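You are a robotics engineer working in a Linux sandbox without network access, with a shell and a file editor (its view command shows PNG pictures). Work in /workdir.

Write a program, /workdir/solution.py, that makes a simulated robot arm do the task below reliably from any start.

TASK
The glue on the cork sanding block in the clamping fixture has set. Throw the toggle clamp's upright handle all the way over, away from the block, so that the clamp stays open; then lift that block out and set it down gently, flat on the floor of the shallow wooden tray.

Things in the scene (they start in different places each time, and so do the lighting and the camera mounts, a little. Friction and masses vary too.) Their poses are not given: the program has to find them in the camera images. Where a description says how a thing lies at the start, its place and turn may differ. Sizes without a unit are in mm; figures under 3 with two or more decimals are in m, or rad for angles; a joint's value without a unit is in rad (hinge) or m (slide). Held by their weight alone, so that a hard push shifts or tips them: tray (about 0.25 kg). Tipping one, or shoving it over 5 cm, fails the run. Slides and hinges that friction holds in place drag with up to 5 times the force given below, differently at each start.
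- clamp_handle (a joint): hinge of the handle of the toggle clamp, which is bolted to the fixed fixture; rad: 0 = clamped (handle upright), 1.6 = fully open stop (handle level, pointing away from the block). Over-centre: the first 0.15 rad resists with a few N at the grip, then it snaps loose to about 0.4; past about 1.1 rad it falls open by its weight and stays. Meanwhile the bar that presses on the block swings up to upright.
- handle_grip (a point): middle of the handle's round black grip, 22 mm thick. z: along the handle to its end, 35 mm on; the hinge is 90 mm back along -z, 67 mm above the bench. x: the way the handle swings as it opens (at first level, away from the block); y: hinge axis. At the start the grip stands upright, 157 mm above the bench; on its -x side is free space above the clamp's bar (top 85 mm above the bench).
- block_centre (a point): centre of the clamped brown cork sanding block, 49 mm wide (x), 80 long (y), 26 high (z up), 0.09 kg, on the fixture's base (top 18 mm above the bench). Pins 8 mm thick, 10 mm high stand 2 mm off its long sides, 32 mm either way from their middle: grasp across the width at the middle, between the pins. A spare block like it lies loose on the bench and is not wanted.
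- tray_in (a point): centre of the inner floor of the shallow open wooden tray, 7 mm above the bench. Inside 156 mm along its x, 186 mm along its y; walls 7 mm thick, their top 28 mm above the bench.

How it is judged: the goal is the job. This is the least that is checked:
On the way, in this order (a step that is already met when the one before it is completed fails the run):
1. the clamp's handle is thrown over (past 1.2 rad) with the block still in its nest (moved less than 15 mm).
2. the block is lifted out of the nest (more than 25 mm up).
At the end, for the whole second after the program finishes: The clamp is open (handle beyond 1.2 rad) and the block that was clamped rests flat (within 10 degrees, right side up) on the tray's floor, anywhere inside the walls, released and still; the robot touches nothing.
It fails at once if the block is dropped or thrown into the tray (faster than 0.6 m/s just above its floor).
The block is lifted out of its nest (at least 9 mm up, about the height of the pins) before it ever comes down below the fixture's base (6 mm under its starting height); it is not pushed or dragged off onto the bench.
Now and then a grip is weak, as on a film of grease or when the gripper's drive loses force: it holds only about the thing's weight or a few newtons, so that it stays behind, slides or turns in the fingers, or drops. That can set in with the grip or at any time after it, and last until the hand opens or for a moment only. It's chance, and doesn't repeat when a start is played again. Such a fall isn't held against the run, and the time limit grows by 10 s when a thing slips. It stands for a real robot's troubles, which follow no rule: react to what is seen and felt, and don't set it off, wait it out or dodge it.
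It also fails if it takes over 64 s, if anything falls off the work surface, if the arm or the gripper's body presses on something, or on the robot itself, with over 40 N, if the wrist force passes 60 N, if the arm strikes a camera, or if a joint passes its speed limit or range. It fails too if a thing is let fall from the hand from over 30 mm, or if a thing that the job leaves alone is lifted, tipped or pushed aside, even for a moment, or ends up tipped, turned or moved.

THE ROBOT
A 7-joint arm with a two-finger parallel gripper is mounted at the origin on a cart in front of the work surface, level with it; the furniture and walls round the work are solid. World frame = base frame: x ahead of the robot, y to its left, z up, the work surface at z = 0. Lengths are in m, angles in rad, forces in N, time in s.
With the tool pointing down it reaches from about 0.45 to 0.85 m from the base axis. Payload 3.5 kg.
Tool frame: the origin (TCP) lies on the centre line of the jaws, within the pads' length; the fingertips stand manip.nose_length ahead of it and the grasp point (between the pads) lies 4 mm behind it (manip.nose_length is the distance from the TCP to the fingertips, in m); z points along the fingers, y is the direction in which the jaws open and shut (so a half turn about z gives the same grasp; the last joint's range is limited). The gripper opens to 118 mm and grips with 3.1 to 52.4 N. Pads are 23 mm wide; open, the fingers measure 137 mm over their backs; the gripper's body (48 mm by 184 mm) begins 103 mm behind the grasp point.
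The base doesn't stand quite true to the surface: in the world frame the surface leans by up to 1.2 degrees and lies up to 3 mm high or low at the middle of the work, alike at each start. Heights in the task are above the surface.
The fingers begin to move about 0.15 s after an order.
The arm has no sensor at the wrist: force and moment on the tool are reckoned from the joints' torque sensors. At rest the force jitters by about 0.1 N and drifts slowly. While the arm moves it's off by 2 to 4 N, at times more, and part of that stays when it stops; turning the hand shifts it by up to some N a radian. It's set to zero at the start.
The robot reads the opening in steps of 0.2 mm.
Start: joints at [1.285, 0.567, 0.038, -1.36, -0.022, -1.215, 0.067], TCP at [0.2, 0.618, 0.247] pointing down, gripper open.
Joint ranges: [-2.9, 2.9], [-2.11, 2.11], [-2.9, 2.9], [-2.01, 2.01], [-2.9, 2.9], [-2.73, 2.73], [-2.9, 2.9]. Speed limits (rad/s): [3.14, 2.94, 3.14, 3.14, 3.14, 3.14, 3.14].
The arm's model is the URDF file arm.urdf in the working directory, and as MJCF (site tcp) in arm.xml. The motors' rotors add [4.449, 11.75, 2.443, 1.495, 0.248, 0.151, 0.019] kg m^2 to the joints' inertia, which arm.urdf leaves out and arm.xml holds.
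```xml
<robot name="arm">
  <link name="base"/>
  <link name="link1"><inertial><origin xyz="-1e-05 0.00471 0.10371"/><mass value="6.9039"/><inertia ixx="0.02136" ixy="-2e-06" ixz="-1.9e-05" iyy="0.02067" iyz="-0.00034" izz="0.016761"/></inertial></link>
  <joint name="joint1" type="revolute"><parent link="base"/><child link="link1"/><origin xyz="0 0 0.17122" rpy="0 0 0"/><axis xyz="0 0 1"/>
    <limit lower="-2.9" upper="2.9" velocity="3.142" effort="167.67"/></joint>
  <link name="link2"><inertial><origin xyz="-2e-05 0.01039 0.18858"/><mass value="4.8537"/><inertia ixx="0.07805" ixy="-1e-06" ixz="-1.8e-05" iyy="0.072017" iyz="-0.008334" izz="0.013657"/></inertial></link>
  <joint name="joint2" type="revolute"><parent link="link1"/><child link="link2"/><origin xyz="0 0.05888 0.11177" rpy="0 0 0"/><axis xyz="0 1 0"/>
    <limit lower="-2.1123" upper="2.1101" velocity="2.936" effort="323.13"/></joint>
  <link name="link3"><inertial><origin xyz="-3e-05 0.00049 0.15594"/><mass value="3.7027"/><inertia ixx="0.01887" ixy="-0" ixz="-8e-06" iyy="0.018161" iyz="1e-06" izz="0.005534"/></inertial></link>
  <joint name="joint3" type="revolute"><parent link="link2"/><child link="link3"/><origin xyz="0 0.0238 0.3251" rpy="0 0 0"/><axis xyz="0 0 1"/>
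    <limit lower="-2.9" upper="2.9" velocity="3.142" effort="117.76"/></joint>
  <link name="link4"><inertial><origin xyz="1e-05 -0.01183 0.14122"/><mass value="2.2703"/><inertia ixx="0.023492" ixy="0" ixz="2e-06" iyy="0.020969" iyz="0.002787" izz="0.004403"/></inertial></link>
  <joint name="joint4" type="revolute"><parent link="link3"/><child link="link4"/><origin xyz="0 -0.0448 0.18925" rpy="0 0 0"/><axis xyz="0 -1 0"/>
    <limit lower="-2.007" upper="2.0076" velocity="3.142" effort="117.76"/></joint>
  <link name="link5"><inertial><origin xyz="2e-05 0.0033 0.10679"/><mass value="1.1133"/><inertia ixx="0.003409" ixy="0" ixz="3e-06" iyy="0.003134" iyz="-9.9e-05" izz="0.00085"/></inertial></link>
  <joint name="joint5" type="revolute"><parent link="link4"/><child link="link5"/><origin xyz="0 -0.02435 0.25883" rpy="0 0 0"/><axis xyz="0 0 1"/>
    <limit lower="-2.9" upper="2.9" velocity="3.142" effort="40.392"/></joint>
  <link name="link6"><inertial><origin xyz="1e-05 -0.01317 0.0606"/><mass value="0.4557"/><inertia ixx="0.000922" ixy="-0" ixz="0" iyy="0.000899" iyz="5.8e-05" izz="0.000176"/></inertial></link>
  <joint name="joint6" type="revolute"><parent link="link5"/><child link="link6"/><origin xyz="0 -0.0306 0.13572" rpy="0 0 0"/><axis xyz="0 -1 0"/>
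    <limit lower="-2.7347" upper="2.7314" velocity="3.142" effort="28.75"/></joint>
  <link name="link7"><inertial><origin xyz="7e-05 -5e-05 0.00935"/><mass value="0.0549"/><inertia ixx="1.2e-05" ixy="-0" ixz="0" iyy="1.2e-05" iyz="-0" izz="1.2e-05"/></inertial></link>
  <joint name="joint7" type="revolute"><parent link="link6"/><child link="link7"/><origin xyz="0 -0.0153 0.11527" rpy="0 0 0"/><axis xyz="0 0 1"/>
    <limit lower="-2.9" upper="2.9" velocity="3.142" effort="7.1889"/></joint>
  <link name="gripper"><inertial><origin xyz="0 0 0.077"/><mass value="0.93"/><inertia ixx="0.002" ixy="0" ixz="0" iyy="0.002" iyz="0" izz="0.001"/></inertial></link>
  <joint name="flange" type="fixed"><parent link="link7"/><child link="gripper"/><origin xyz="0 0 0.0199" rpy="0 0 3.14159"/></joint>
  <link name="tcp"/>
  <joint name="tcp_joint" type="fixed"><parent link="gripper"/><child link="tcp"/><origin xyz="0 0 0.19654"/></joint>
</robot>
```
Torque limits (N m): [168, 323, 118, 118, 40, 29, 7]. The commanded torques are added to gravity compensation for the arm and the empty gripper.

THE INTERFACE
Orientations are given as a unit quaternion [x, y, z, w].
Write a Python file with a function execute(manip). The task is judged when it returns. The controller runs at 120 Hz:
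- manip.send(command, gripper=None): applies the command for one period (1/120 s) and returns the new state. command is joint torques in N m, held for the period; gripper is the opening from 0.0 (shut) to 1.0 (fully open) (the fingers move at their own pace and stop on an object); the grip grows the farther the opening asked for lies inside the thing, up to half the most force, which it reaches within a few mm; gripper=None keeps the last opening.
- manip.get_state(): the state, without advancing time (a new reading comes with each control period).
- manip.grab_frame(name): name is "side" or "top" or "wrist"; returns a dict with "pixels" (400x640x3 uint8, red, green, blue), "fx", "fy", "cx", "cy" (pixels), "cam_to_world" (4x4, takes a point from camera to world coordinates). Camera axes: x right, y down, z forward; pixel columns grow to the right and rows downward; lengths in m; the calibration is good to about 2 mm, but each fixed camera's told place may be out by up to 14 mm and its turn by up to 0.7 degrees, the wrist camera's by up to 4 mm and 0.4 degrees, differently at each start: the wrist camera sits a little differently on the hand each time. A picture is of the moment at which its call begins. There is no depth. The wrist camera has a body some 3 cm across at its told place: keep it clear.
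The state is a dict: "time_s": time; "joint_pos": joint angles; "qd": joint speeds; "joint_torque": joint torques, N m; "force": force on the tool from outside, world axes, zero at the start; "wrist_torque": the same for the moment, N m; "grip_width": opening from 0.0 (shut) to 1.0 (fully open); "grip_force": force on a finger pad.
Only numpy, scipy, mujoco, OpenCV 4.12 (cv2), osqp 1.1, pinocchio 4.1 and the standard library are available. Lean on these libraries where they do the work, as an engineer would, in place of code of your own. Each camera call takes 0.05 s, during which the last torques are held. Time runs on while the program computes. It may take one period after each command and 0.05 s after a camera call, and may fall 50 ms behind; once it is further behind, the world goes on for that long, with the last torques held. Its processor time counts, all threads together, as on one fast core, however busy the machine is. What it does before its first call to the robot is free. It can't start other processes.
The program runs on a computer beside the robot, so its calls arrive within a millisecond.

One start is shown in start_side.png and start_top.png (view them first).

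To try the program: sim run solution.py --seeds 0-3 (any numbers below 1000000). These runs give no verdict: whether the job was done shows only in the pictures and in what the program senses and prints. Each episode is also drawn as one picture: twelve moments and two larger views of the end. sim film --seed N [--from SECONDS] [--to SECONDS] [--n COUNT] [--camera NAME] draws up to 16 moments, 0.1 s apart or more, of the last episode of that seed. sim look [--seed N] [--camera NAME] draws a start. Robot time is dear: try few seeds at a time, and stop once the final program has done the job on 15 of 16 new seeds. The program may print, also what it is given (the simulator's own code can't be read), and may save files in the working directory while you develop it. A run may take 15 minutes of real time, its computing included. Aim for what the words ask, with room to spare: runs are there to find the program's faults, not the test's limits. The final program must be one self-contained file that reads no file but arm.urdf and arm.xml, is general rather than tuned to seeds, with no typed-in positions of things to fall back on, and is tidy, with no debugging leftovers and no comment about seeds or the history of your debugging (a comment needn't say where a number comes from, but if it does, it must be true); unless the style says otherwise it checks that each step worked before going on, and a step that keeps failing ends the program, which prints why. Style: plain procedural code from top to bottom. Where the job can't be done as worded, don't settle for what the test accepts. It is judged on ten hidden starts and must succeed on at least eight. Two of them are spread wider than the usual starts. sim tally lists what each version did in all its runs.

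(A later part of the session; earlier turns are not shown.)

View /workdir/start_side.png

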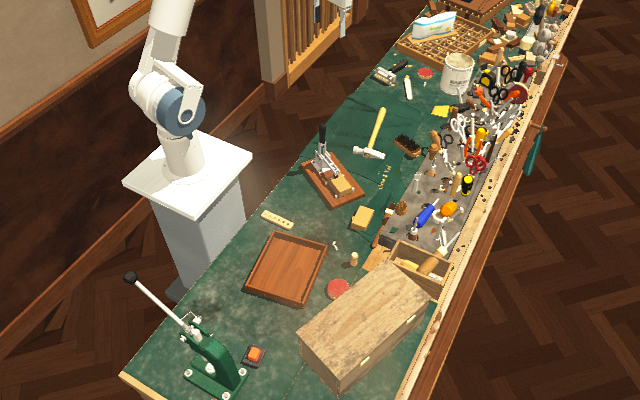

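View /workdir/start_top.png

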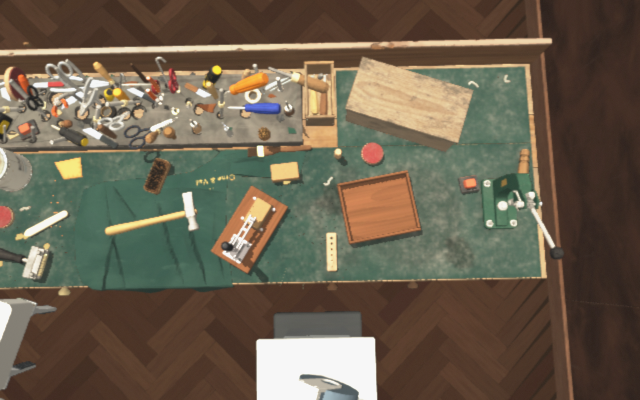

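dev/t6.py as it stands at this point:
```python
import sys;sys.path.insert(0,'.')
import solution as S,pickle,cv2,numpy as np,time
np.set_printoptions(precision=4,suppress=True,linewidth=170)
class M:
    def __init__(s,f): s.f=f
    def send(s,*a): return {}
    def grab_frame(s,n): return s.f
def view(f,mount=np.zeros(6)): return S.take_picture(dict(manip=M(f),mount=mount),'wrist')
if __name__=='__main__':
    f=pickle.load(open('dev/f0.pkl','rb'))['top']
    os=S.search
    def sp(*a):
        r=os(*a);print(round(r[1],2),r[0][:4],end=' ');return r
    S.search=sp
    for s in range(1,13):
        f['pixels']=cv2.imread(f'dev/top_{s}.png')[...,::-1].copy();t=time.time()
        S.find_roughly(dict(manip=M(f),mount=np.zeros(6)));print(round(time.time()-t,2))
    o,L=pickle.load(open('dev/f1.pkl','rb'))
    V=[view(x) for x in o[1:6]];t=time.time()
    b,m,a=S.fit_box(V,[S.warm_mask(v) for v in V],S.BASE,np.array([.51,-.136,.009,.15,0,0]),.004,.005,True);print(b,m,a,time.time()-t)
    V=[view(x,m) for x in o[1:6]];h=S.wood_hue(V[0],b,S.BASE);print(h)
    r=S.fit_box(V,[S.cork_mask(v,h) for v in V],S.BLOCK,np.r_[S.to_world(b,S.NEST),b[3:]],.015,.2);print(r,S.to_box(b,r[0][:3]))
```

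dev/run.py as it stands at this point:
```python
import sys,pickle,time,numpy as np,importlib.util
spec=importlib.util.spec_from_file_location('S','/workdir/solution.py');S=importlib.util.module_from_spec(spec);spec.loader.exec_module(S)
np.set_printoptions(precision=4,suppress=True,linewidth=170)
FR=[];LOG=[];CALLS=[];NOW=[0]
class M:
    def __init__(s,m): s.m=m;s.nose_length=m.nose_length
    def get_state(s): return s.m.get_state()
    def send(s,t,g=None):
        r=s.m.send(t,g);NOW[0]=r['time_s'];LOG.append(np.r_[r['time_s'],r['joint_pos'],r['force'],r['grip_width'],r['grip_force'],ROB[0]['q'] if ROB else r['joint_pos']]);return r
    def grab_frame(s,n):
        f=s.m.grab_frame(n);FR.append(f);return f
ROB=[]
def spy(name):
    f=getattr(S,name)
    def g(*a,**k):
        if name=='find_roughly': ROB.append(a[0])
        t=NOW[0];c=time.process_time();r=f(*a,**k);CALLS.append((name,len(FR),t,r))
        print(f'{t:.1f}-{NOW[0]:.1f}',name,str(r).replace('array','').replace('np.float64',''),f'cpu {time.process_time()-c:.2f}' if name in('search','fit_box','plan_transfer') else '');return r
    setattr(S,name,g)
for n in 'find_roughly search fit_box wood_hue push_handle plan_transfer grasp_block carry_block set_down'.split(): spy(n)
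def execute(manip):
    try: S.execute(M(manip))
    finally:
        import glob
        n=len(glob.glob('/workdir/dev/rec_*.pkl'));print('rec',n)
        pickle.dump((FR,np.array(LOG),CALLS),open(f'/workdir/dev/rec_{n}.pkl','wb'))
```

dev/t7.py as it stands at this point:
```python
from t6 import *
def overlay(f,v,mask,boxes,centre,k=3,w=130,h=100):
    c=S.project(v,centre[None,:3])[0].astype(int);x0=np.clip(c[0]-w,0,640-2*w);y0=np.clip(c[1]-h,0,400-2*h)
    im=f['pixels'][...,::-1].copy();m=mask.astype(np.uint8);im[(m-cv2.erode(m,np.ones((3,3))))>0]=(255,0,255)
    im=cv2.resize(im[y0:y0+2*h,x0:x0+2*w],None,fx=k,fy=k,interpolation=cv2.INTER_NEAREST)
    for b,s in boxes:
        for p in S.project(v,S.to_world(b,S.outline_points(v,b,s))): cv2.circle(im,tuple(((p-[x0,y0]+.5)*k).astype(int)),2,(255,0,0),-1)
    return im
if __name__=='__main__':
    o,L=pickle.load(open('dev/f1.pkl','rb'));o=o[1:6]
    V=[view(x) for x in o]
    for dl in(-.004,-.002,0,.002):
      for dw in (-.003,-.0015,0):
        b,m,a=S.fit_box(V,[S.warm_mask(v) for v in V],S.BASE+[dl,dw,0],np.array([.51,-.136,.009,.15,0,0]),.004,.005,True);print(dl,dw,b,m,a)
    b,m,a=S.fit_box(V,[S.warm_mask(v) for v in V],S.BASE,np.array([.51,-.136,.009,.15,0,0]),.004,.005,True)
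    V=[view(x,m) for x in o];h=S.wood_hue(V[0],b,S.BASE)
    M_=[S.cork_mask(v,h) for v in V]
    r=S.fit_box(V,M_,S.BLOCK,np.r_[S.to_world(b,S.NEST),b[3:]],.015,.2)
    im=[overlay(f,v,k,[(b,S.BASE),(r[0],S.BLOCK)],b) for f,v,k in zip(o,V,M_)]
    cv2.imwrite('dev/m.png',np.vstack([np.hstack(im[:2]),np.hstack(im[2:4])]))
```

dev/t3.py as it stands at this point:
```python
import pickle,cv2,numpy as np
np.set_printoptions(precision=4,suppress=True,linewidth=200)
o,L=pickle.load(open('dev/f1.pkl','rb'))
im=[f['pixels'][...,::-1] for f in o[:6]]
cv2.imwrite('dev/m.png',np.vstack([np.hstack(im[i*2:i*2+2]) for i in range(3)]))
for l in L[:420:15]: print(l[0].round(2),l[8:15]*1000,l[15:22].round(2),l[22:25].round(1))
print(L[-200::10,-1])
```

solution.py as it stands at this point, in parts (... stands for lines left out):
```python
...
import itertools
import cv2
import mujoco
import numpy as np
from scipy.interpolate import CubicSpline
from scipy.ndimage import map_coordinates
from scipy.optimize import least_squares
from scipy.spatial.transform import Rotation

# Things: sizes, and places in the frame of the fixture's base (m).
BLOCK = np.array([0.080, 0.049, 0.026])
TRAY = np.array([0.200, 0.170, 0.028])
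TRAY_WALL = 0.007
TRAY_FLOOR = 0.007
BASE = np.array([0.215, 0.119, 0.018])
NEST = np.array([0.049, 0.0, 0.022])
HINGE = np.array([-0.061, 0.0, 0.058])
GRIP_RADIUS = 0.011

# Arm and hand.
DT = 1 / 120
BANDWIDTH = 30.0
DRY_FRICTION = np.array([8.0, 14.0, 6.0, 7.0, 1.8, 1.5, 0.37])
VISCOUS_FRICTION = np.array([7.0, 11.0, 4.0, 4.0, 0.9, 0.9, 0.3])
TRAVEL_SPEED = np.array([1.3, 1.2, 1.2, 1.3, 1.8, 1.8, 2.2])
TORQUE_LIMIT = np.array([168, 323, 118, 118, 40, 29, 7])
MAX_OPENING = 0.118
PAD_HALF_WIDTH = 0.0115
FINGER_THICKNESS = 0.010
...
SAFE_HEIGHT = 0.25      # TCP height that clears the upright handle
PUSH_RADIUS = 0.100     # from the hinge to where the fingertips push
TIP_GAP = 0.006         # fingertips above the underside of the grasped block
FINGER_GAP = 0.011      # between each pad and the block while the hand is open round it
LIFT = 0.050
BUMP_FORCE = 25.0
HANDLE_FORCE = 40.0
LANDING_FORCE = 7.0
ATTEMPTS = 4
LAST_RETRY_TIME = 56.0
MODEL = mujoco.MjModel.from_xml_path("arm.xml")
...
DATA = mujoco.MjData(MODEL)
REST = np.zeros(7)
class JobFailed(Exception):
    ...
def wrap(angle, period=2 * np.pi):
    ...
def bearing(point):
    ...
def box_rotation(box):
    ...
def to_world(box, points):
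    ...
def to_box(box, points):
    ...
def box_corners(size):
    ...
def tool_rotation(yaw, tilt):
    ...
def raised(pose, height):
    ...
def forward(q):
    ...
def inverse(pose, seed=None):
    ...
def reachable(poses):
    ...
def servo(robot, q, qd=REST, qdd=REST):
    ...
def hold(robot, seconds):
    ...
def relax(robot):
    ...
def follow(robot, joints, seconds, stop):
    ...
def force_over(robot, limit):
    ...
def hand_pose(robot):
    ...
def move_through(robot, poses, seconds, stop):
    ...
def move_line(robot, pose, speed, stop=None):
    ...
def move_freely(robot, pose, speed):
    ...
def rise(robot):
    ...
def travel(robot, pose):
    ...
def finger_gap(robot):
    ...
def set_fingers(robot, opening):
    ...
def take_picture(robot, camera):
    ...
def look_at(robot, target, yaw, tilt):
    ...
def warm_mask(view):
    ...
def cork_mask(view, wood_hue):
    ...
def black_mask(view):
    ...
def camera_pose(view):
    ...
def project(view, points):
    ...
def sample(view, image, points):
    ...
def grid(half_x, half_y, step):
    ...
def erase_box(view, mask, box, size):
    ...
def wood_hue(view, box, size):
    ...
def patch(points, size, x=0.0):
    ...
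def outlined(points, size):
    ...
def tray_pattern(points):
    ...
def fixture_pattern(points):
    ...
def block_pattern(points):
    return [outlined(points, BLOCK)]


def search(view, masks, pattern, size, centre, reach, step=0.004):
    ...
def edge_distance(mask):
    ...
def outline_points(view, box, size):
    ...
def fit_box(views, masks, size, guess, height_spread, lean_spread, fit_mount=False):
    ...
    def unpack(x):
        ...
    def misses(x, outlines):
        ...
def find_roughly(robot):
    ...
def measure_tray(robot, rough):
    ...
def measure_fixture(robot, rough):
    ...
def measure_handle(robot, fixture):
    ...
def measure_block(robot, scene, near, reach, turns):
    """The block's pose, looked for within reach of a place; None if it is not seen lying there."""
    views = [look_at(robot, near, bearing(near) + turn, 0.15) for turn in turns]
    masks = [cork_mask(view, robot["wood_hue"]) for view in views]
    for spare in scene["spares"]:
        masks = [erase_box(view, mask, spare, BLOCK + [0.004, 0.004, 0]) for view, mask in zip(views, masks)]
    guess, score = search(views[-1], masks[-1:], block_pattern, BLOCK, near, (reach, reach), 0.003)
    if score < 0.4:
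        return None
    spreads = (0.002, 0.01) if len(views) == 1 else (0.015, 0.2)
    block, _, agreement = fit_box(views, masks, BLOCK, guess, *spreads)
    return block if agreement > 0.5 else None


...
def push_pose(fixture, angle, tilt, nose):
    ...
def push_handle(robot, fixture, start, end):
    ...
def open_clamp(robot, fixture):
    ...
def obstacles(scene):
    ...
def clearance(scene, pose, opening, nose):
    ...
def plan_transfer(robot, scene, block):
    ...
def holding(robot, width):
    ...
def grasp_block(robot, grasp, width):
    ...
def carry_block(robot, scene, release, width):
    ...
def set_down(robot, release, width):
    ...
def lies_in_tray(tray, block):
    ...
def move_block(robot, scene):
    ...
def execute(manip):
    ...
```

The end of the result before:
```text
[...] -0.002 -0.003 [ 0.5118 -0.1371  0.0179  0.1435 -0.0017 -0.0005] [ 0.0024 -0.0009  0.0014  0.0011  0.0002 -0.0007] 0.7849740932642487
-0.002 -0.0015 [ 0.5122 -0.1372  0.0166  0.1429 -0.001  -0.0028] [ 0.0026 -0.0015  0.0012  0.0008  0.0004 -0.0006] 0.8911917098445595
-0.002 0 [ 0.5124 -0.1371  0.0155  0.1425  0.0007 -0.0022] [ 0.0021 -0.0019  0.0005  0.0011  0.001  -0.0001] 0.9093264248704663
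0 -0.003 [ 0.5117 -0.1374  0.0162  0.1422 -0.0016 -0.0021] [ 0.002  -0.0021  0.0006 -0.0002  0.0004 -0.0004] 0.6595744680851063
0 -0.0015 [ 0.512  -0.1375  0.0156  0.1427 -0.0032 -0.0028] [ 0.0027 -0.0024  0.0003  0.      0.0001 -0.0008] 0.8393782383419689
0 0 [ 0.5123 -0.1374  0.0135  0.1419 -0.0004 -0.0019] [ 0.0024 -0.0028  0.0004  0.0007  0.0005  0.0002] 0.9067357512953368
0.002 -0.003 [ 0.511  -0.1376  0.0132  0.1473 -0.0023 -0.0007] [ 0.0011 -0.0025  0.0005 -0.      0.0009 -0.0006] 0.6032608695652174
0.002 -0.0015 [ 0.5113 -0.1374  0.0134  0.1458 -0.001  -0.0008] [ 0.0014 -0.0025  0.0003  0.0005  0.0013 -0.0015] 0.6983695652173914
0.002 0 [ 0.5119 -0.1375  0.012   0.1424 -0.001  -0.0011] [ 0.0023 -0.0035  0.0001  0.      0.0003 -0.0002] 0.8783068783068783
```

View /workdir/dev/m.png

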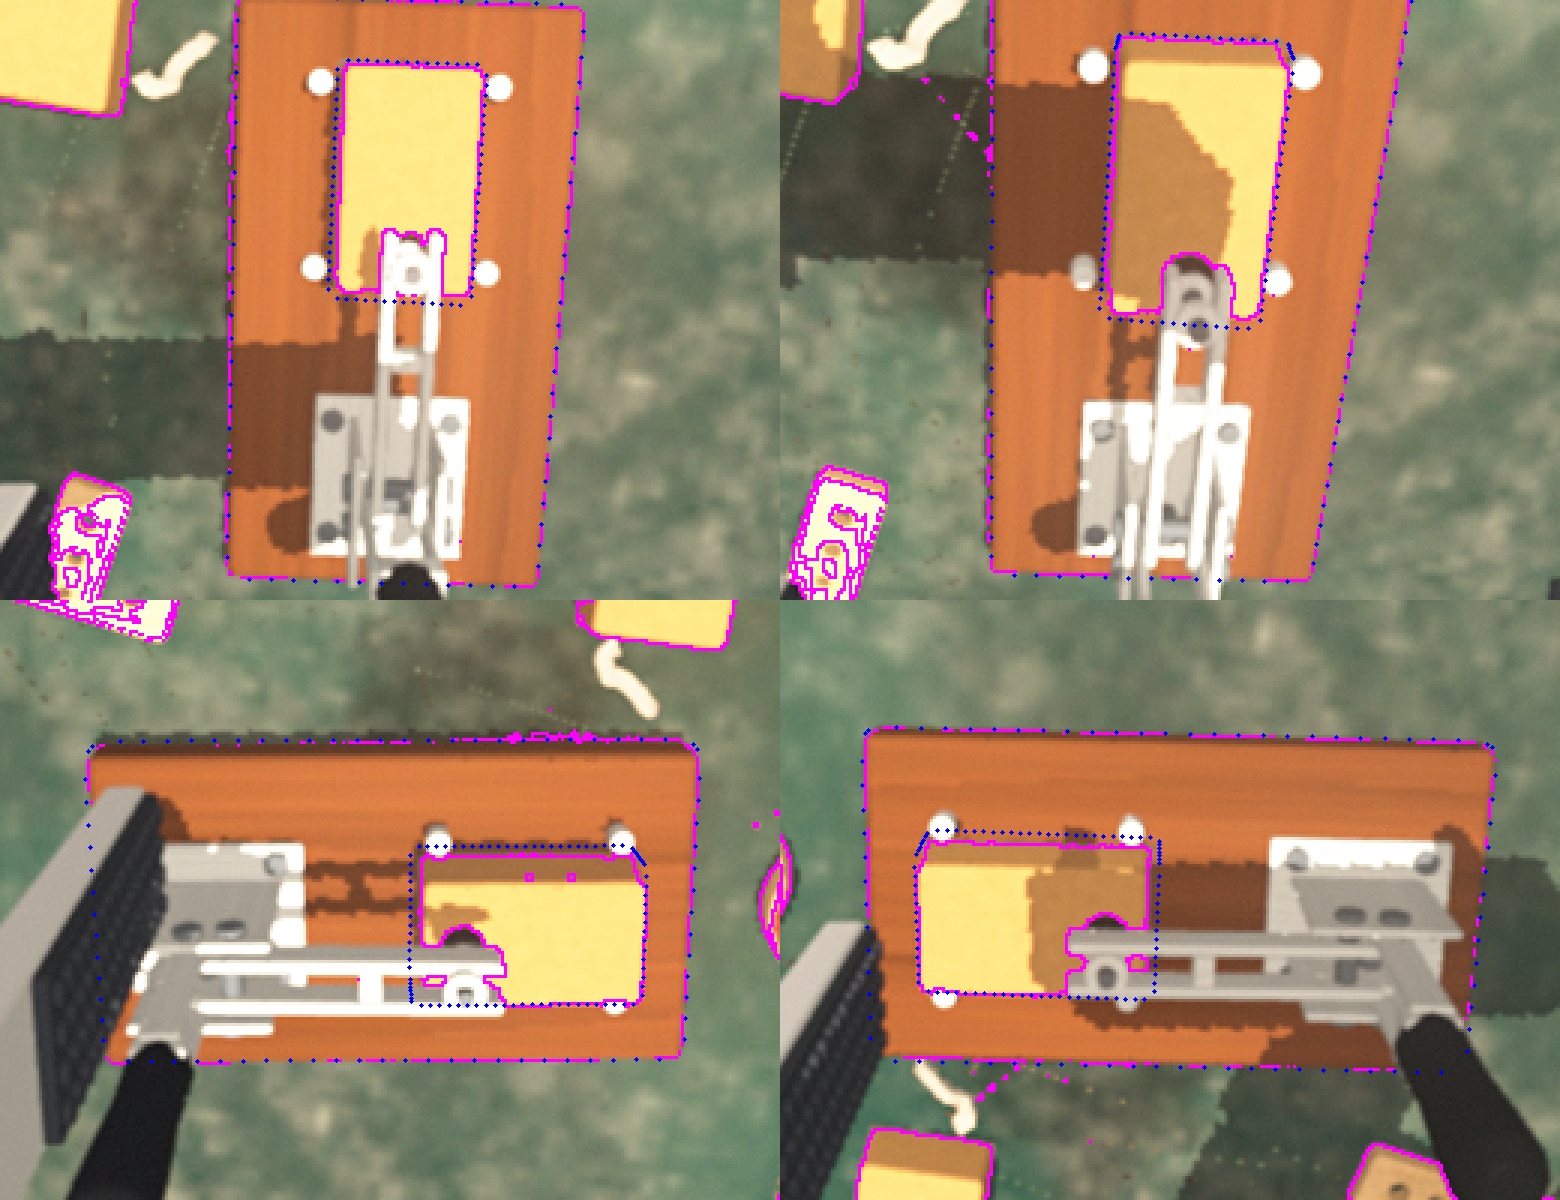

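```bash
cd /workdir; cat > dev/t8.py <<'E'
from t6 import *
def fitsize(V,Mk,size,box):
    D=[S.edge_distance(m) for m in Mk];x=np.r_[box[:4],size]
    for it in range(3):
        O=[S.outline_points(v,np.r_[x[:4],0,0],x[4:])/x[4:] for v in V]
        f=lambda x:np.concatenate([S.map_coordinates(d,S.project(v,S.to_world(np.r_[x[:4],0,0],o*x[4:])).T[::-1],order=1,cval=20.) for v,d,o in zip(V,D,O)])
        x=S.least_squares(f,x,loss='cauchy',x_scale=.001).x
    return x,np.mean(abs(f(x))<1)
if __name__=='__main__':
    o,L=pickle.load(open('dev/f1.pkl','rb'));o=o[1:6]
    V=[view(x) for x in o]
    b,m,a=S.fit_box(V,[S.warm_mask(v) for v in V],S.BASE,np.array([.51,-.136,.009,.15,0,0]),.004,.005,True)
    V=[view(x,m) for x in o];h=S.wood_hue(V[0],b,S.BASE)
    M_=[S.cork_mask(v,h) for v in V]
    print(b,fitsize(V,[S.warm_mask(v) for v in V],S.BASE,b))
    x,a=fitsize(V,M_,S.BLOCK,np.r_[S.to_world(b,S.NEST),b[3:]]);print(x,a,S.to_box(b,x[:3]))
    g,_=S.search(V[0],M_[:1],S.block_pattern,S.BLOCK,np.array([.572,.02,.017]),(.04,.04))
    print(fitsize(V,M_,S.BLOCK,g))
E
python3 dev/t8.py
```

```text
[ 0.5123 -0.1374  0.0135  0.1419 -0.0004 -0.0019] (array([ 0.5124, -0.1374,  0.0143,  0.1423,  0.215 ,  0.1206,  0.0144]), np.float64(0.8386243386243386))
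[ 0.5599 -0.1308  0.0336  0.1399  0.0759  0.0455  0.026 ] 0.8108695652173913 [ 0.0481 -0.0003  0.0201]
(array([0.5859, 0.0125, 0.011 , 1.5812, 0.0768, 0.047 , 0.0303]), np.float64(0.8404255319148937))
```

```bash
cd /workdir; python3 - <<'E'
s=open('solution.py').read()
s=s.replace("TRAY = np","CORK = np.array([0.0765, 0.046, 0.025])     # the box that best matches the block's rounded outline\nTRAY = np",1)
s=s.replace("0.215, 0.119,","0.215, 0.120,").replace("NEST = np.array([0.049","NEST = np.array([0.048")
s=s.replace("fit_box(views, masks, BLOCK","fit_box(views, masks, CORK").replace("outlined(points, BLOCK)","outlined(points, CORK)")
open('solution.py','w').write(s)
E
sim run dev/run.py --seeds 1
```

```text
seed 1: ran (19.31 s, 0.74 s of it while the program computed)
  peaks (forces smoothed over 0.04 s; joint_speed as a share of its limit): {'wrist_N': 2.94, 'joint_speed': 0.7}
  printed:
    0.0-0.0 search (([0.404 , 0.324 , 0.012 , 1.5708, 0.    , 0.    ]), 0.7303589582443237) cpu 0.21
    0.0-0.0 wood_hue 22.942966 
    0.0-0.0 search (([ 0.5   , -0.12  ,  0.012 ,  0.1047,  0.    ,  0.    ]), 0.8188719749450684) cpu 0.20
    0.0-0.0 search (([ 0.572 ,  0.032 ,  0.012 , -1.4661,  0.    ,  0.    ]), 0.8174999952316284) cpu 0.03
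    0.0-0.0 find_roughly (([0.404 , 0.324 , 0.012 , 1.5708, 0.    , 0.    ]), ([ 0.5   , -0.12  ,  0.012 ,  0.1047,  0.    ,  0.    ]), [([ 0.572 ,  0.032 ,  0.012 , -1.4661,  0.    ,  0.    ])]) 
    4.7-4.7 wood_hue 22.942537 
    4.7-4.7 search (([ 0.508 , -0.132 ,  0.009 ,  0.1047,  0.    ,  0.    ]), 0.7766715288162231) cpu 0.06
    4.7-4.7 fit_box (([ 0.5125, -0.1374,  0.0119,  0.1416,  0.0006, -0.0006]), ([ 0.002 , -0.0028,  0.0001,  0.0015,  0.0008,  0.    ]), (0.9401709401709402)) cpu 0.12
    6.7-6.7 search (([0.4165, 0.3106, 0.014 , 1.5708, 0.    , 0.    ]), 0.7902899384498596) cpu 0.06
    6.7-6.7 fit_box (([ 0.4147,  0.3107,  0.0121,  1.5365,  0.0003, -0.0002]), ([ 0.002 , -0.0028,  0.0001,  0.0015,  0.0008,  0.    ]), (1.0)) cpu 0.02
    6.7-12.4 push_handle None 
    handle at 1.55 rad
    14.2-14.2 search (([ 0.563 , -0.1306,  0.0338, -3.0369,  0.    ,  0.    ]), 0.9077422618865967) cpu 0.02
    14.2-14.2 fit_box (([ 0.5606, -0.1309,  0.0338, -3.0122,  0.0001,  0.0004]), ([ 0.002 , -0.0028,  0.0001,  0.0015,  0.0008,  0.    ]), (1.0)) cpu 0.02
    14.2-14.2 plan_transfer (([ 0.5606, -0.1309,  0.0348,  0.1294, -0.0001]), ([0.4147, 0.3107, 0.0191, 0.643 , 0.    ]), (0.049)) cpu 0.00
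    14.2-17.1 grasp_block True 
    stopped: the hand cannot reach [ 0.488  0.09   0.08   0.386 -0.   ]
    rec 0
seed 1 drawn, picture: /workdir/pics/film_4_1.png
1 run
```

View /workdir/pics/film_4_1.png

```bash
cd /workdir; sim film --seed 1 --from 9.2 --to 12.2 --n 16 --camera side
cat > dev/lg.py <<'E'
from t6 import *
n,t0,t1,k=int(sys.argv[1]),float(sys.argv[2]),float(sys.argv[3]),int(sys.argv[4])
FR,L,C=pickle.load(open(f'dev/rec_{n}.pkl','rb'))
for l in L[(L[:,0]>t0)&(L[:,0]<t1)][::k]:
    p=S.forward(l[1:8])[0];print(f'{l[0]:.2f}',p,((S.forward(l[13:20])[0]-p)*1000).round(1),l[8:11].round(1),round(l[11]*118,1),round(l[12],1))
E
python3 dev/lg.py 0 8.3 19.3 12
```

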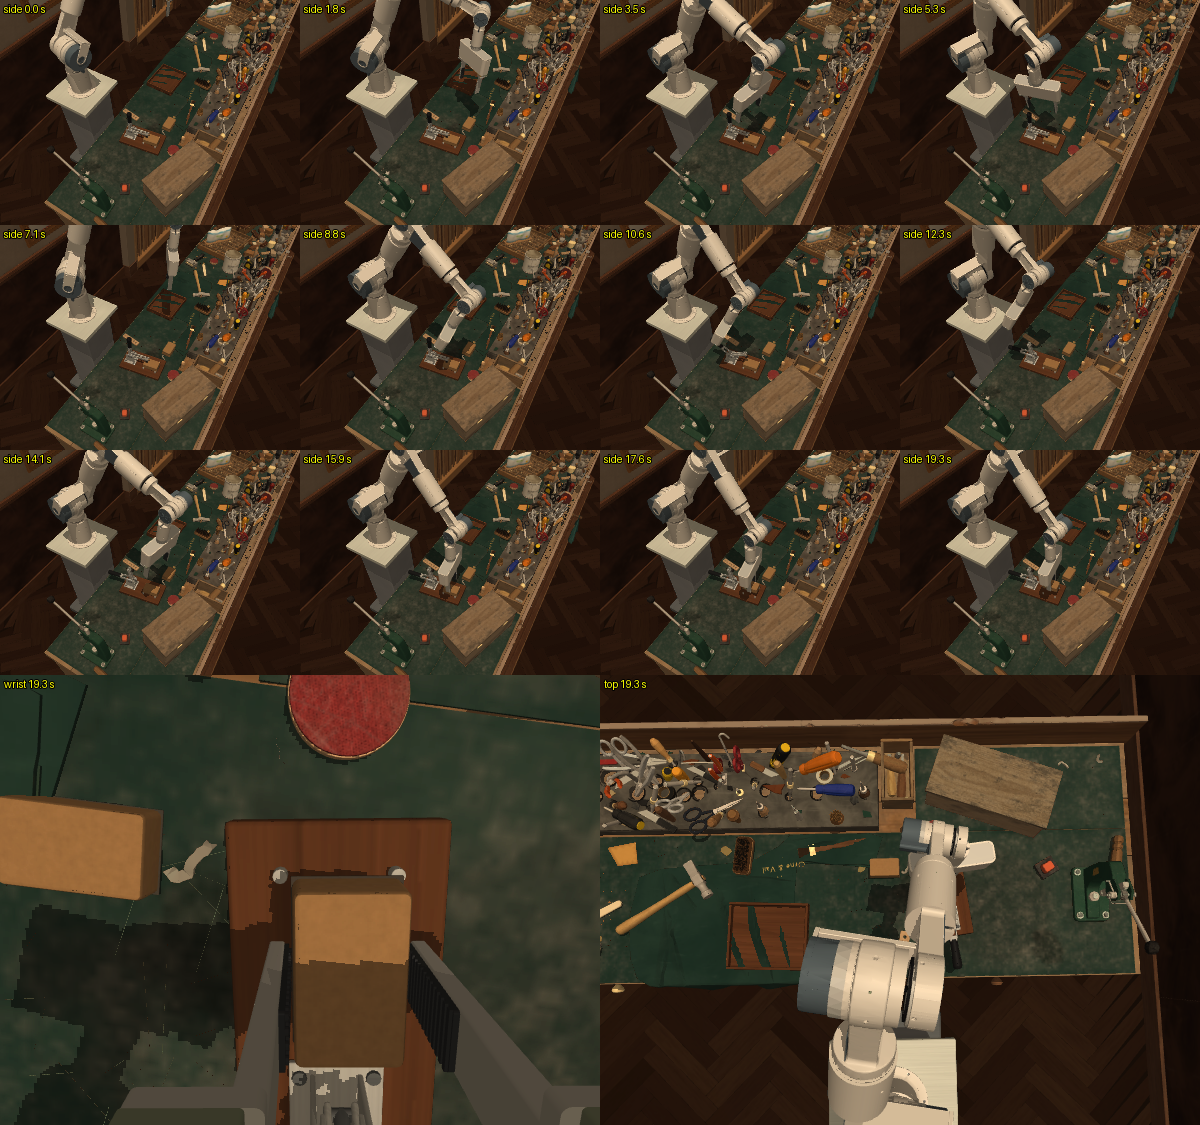

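```text
picture: /workdir/pics/part_0_1.png
8.31 [ 0.4932 -0.1396  0.2201] [ 0.1 -0.5  1.4] [-3.2  0.1  1.4] 6.0 0.0
8.41 [ 0.4933 -0.1394  0.2015] [ 0.  -0.7  1.6] [-3.5  1.8  1.3] 6.0 0.0
8.51 [ 0.4933 -0.1398  0.1841] [-0.  -0.3  1.3] [-3.9  0.9  1.1] 6.0 0.0
8.61 [ 0.4933 -0.1399  0.1714] [-0.  -0.2  0.8] [-4.2  2.   1.4] 6.0 0.0
8.71 [ 0.4933 -0.1397  0.1651] [-0.  -0.3  0.3] [-3.6  0.4  1.8] 6.0 0.0
8.81 [ 0.4934 -0.1397  0.1641] [-0.1 -0.4 -0.1] [-3.3  1.5  2.2] 6.0 0.0
8.91 [ 0.4934 -0.1397  0.1641] [-0.1 -0.4 -0.1] [-3.8  1.2  2.3] 6.0 0.0
9.01 [ 0.4931 -0.1397  0.164 ] [-0.2 -0.4  0.1] [-2.9  0.9  1.4] 6.0 0.0
9.11 [ 0.4916 -0.1395  0.1644] [ 0.5 -0.7  0.1] [-3.4 -0.5  1.6] 6.0 0.0
9.21 [ 0.4895 -0.1401  0.1653] [ 0.9 -0.4 -0.1] [-2.7  0.9  2.1] 6.0 0.0
9.31 [ 0.4878 -0.1413  0.1662] [ 0.3  0.5 -0. ] [-3.   2.6  0.4] 6.0 0.0
9.41 [ 0.4844 -0.142   0.1675] [ 0.1  0.7 -0. ] [-2.7  1.  -0.5] 6.0 0.0
9.51 [ 0.4798 -0.1427  0.1691] [ 0.3  0.8 -0.1] [-2.2  1.4  1.7] 6.0 0.0
9.61 [ 0.474  -0.1435  0.1706] [ 0.4  0.7 -0.2] [-2.6  0.9  1.9] 6.0 0.0
9.71 [ 0.4677 -0.1443  0.1717] [-0.2  0.6  0.1] [-0.8  2.1 -0.1] 6.0 0.7
9.81 [ 0.4596 -0.1453  0.1725] [0.1 0.4 0.2] [-2.3  1.1  0.6] 6.0 0.4
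9.91 [ 0.4499 -0.1465  0.1731] [ 0.9  0.4 -0.1] [-3.8  0.7  1.3] 6.0 0.0
10.01 [ 0.4401 -0.1478  0.1724] [ 1.1  0.3 -0.1] [-1.6  0.8  1.7] 6.0 0.0
10.11 [ 0.4303 -0.1492  0.1705] [0.8 0.2 0.2] [-2.1  0.5  1.8] 6.0 0.4
10.21 [ 0.4201 -0.1505  0.1674] [0.7 0.1 0.3] [-1.5 -0.8 -0.5] 6.0 0.2
10.31 [ 0.4098 -0.152   0.1632] [0.7 0.1 0.4] [-1.2  1.9  1.5] 6.0 0.3
10.41 [ 0.4    -0.1534  0.1579] [0.8 0.2 0.5] [-1.7  0.4  1.9] 6.0 0.3
10.51 [ 0.3911 -0.1548  0.1517] [0.7 0.2 0.5] [-1.5  1.5  1.2] 6.0 0.3
10.61 [ 0.3832 -0.1559  0.1448] [0.7 0.2 0.6] [-0.2 -0.1  0.2] 6.0 0.2
10.71 [ 0.3765 -0.1569  0.1376] [0.5 0.2 0.4] [-1.9  0.2  2.1] 6.0 0.2
10.81 [ 0.3709 -0.1577  0.1305] [0.5 0.2 0.4] [-1.6  0.8  1.2] 6.0 0.2
10.91 [ 0.3667 -0.1582  0.1245] [0.5 0.2 0.4] [-3.4  0.9  0.9] 6.0 0.2
11.01 [ 0.3637 -0.1587  0.1196] [0.4 0.1 0.3] [-1.6  0.7  2.1] 6.0 0.2
11.11 [ 0.3615 -0.1589  0.1154] [0.3 0.  0.2] [-3.   0.9  0.3] 6.0 0.1
11.21 [ 0.3599 -0.159   0.1121] [ 0.3 -0.1  0.2] [-3.1 -0.6  1.9] 6.0 0.1
11.31 [ 0.3588 -0.159   0.1095] [ 0.2 -0.3  0.2] [-2.8 -0.4  1.4] 6.0 0.0
11.41 [ 0.3581 -0.1589  0.1078] [ 0.1 -0.5  0.1] [-2.7  0.6  2.5] 6.0 0.0
11.51 [ 0.3578 -0.1588  0.1069] [-0.  -0.6  0. ] [-1.9 -0.2  2.1] 6.0 0.0
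11.61 [ 0.3578 -0.1588  0.1067] [-0.2 -0.6 -0.3] [-2.1  0.1  1.9] 6.0 0.0
11.71 [ 0.3578 -0.1589  0.1067] [-0.3 -0.6 -0.4] [-2.2 -0.1  1.7] 6.0 0.0
11.81 [ 0.3577 -0.1589  0.1077] [-0.2 -0.6  0.1] [-3.4 -0.7 -0.3] 6.0 0.0
11.91 [ 0.3574 -0.1597  0.1214] [ 0.1  0.2 -1. ] [-3.2  1.3 -2.6] 6.0 0.0
12.01 [ 0.3574 -0.161   0.1506] [ 0.1  1.5 -2.7] [-2.7  0.1 -1.2] 6.0 0.0
12.11 [ 0.3574 -0.1607  0.1875] [ 0.1  1.2 -3.1] [-3.4  1.4 -1. ] 6.0 0.0
12.21 [ 0.3574 -0.1603  0.2215] [ 0.2  0.8 -2.5] [-2.5  0.7  1.6] 6.0 0.0
12.31 [ 0.3574 -0.1601  0.2432] [ 0.1  0.7 -1.2] [-3.   0.4  1.8] 6.0 0.0
12.41 [ 0.3574 -0.1603  0.2499] [ 0.1  0.8 -0.2] [-3.8  0.5  0.9] 6.0 0.0
12.51 [ 0.3577 -0.1603  0.2499] [ 0.1  0.7 -0. ] [-4.9  1.4  2.1] 6.0 0.0
12.61 [ 0.3634 -0.1613  0.2489] [-0.7  0.5  0.1] [-5.6  2.3  1.8] 6.2 0.0
12.71 [ 0.3769 -0.1658  0.2472] [-1.3  0.7  0.1] [-6.4  1.9  0.6] 22.2 0.0
12.81 [ 0.3977 -0.175   0.2461] [-1.8  1.1 -0. ] [-6.9  3.4  0.4] 44.3 0.0
12.91 [ 0.4204 -0.1884  0.2467] [-1.7  1.3 -0.1] [-7.8  2.2  0.5] 67.6 0.0
13.01 [ 0.4384 -0.2017  0.2485] [-1.1  1.  -0.2] [-8.   2.9  2.1] 90.8 0.0
13.11 [ 0.4473 -0.2092  0.2498] [-0.3  0.4 -0.1] [-8.2  3.8  0.5] 112.1 0.0
13.21 [ 0.4488 -0.2105  0.2501] [-0.  -0.  -0.1] [-9.5  5.3  1.7] 117.3 0.0
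13.31 [ 0.4488 -0.2105  0.25  ] [-0.  0. -0.] [-9.1  5.4  1.3] 117.9 0.0
13.46 [ 0.4492 -0.2103  0.2501] [ 0.  -0.  -0.1] [-10.5   4.5   2.1] 117.9 0.0
13.56 [ 0.4625 -0.2063  0.2494] [-1.5 -0.7  0. ] [-11.5   1.2   0.7] 117.9 0.0
13.66 [ 0.497  -0.1939  0.2484] [-3.4 -1.5  0.1] [-9.1  2.   2.2] 117.9 0.0
13.76 [ 0.5414 -0.1719  0.2483] [-3.5 -2.2  0. ] [-6.3  2.5 -0.9] 117.9 0.0
13.86 [ 0.5768 -0.1491  0.2493] [-2.1 -1.7 -0.1] [-6.2  3.  -0.2] 117.9 0.0
13.96 [ 0.5909 -0.1387  0.25  ] [-0.2 -0.2 -0.1] [-6.   3.   1.7] 117.9 0.0
14.06 [ 0.5915 -0.1383  0.2501] [ 0.4  0.3 -0.1] [-6.4  1.7  1.3] 117.9 0.0
14.16 [ 0.5915 -0.1384  0.2501] [ 0.4  0.3 -0.1] [-6.6  0.9  1.5] 117.9 0.0
14.31 [ 0.5909 -0.1383  0.2501] [ 0.4  0.4 -0.1] [-6.1  0.8  0.4] 117.9 0.0
14.41 [ 0.5866 -0.1366  0.2502] [ 0.5 -0.4 -0.1] [-4.1  2.1  1. ] 115.3 0.0
14.51 [ 0.5781 -0.1346  0.2503] [ 0.7 -0.4 -0.1] [-3.7  0.4 -0.3] 96.6 0.0
14.61 [ 0.5686 -0.1326  0.2502] [ 0.7 -0.2 -0.1] [-4.6  0.2 -0.3] 76.2 0.0
14.71 [ 0.5622 -0.1313  0.2501] [ 0.3 -0.1 -0. ] [-4.1  0.5  0.8] 71.6 0.0
14.81 [ 0.5606 -0.131   0.2499] [0.1 0.1 0.1] [-5.2  0.  -0.2] 71.0 0.0
14.91 [ 0.5605 -0.131   0.2489] [0.1 0.  0.1] [-6.4  1.2  1.7] 71.0 0.0
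15.01 [ 0.5605 -0.131   0.2393] [0.1 0.1 1.1] [-6.  -0.8  1.9] 71.0 0.0
15.11 [ 0.5606 -0.131   0.219 ] [0.  0.1 2.1] [-5.5 -1.6  3.5] 71.0 0.0
15.21 [ 0.5606 -0.131   0.1896] [0.  0.1 2.7] [-6.   0.1  0.9] 71.0 0.0
15.31 [ 0.5606 -0.131   0.1562] [0.  0.1 2.8] [-5.8  0.4  0.2] 71.0 0.0
15.41 [ 0.5606 -0.131   0.1248] [0.  0.1 2.4] [-5.1  1.   0.7] 71.0 0.0
15.51 [ 0.5605 -0.131   0.1011] [0.1 0.1 1.6] [-5.7  0.  -1.5] 71.0 0.0
15.61 [ 0.5605 -0.1311  0.0882] [0.1 0.1 0.6] [-5.8 -0.2 -0.6] 71.0 0.0
15.71 [ 0.5606 -0.1308  0.0849] [-0.  -0.1 -0.1] [-5.6  0.5  0.9] 71.0 0.0
15.81 [ 0.5606 -0.1308  0.0849] [-0.  -0.1 -0.3] [-6.   1.1  1. ] 71.0 0.0
15.91 [ 0.5607 -0.1308  0.0828] [-0.1 -0.1  0.2] [-6.8  1.6  0.5] 71.0 0.0
16.01 [ 0.5605 -0.1308  0.078 ] [ 0.1 -0.1  0.7] [-6.1 -0.5  2.7] 71.0 0.0
16.11 [ 0.5605 -0.1308  0.0709] [ 0.1 -0.1  0.8] [-5.3 -0.4  1.7] 71.0 0.0
16.21 [ 0.5605 -0.1308  0.062 ] [ 0.1 -0.1  0.9] [-5.2  0.2  1.9] 71.0 0.0
16.31 [ 0.5606 -0.1307  0.0528] [ 0.  -0.2  0.8] [-5.1  0.6  0. ] 71.0 0.0
16.41 [ 0.5607 -0.1305  0.0446] [-0.1 -0.4  0.7] [-5.1 -0.1  1.5] 71.0 0.0
16.51 [ 0.5607 -0.1305  0.0387] [-0.1 -0.4  0.5] [-6.1 -0.   0.7] 71.0 0.0
16.61 [ 0.5609 -0.1306  0.0357] [-0.3 -0.4  0.1] [-6.   1.1  1.6] 71.0 0.0
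16.71 [ 0.561  -0.1305  0.035 ] [-0.4 -0.4 -0.2] [-6.8  0.8  2.3] 71.0 0.0
16.81 [ 0.561  -0.1307  0.0351] [-0.4 -0.2 -0.3] [-7.2  0.2  2. ] 71.0 0.0
16.91 [ 0.561  -0.1309  0.0351] [-0.4  0.  -0.3] [-6.6  1.   1.5] 70.1 0.0
17.01 [ 0.561  -0.131   0.0351] [-0.4  0.  -0.3] [-6.9  1.   1.7] 53.1 0.0
17.11 [ 0.561  -0.131   0.0351] [-0.4  0.  -0.3] [-6.6  1.2  2.5] 49.1 26.2
17.21 [ 0.561  -0.131   0.0351] [-0.4  0.  -0.1] [-6.5  1.2  1.3] 49.1 26.1
17.31 [ 0.5607 -0.1309  0.0379] [-0.1 -0.   0.2] [-4.6 -0.1 -2.6] 49.1 26.1
17.41 [ 0.5599 -0.1308  0.0455] [ 0.7 -0.1  0.1] [-6.1 -0.1 -1.8] 49.1 26.1
17.51 [ 0.5601 -0.1308  0.0564] [ 0.5 -0.1 -0.4] [-5.7 -0.8 -2.7] 49.1 26.1
17.61 [ 0.5603 -0.1309  0.0674] [ 0.3 -0.1 -0.5] [-6.2  0.3 -2.1] 49.1 26.1
17.71 [ 0.5605 -0.1309  0.0756] [ 0.1 -0.  -0.3] [-6.   1.7 -2.1] 49.1 26.1
17.81 [ 0.5605 -0.1309  0.0794] [ 0.1 -0.   0. ] [-5.7  1.3  0.2] 49.1 26.1
17.91 [ 0.5604 -0.1309  0.0798] [ 0.2 -0.   0.3] [-5.   1.4 -0.4] 49.1 26.1
18.01 [ 0.5604 -0.1309  0.0798] [ 0.2 -0.   0.3] [-5.7  1.5 -0.7] 49.1 26.1
```

View /workdir/pics/part_0_1.png

```bash
cd /workdir; cat > dev/t9.py <<'E'
from t7 import *
FR,L,C=pickle.load(open('dev/rec_0.pkl','rb'))
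fx,m,_=[c[3] for c in C if c[0]=='fit_box'][0]
ims=[]
for i in (1,3,5,6):
    v=view(FR[i],m);k=3;im=cv2.resize(FR[i]['pixels'][...,::-1],None,fx=k,fy=k,interpolation=cv2.INTER_CUBIC)
    a=0 if i<4 else 1.6
    P=[S.HINGE+r*np.array([-np.sin(a),0,np.cos(a)]) for r in (0,.055,.09,.125)]
    if i>4:P+=[np.array([x,0,z-.009]) for x in(-.04,-.02,0) for z in(.12,.14,.16,.18)]
    for p in S.project(v,S.to_world(fx,P)): cv2.circle(im,tuple(((p+.5)*k).astype(int)),4,(255,0,0),-1)
    ims.append(im[250:1150,600:1550])
cv2.imwrite('dev/m.png',np.vstack([np.hstack(ims[:2]),np.hstack(ims[2:])]))
E
python3 dev/t9.py
```

View /workdir/dev/m.png

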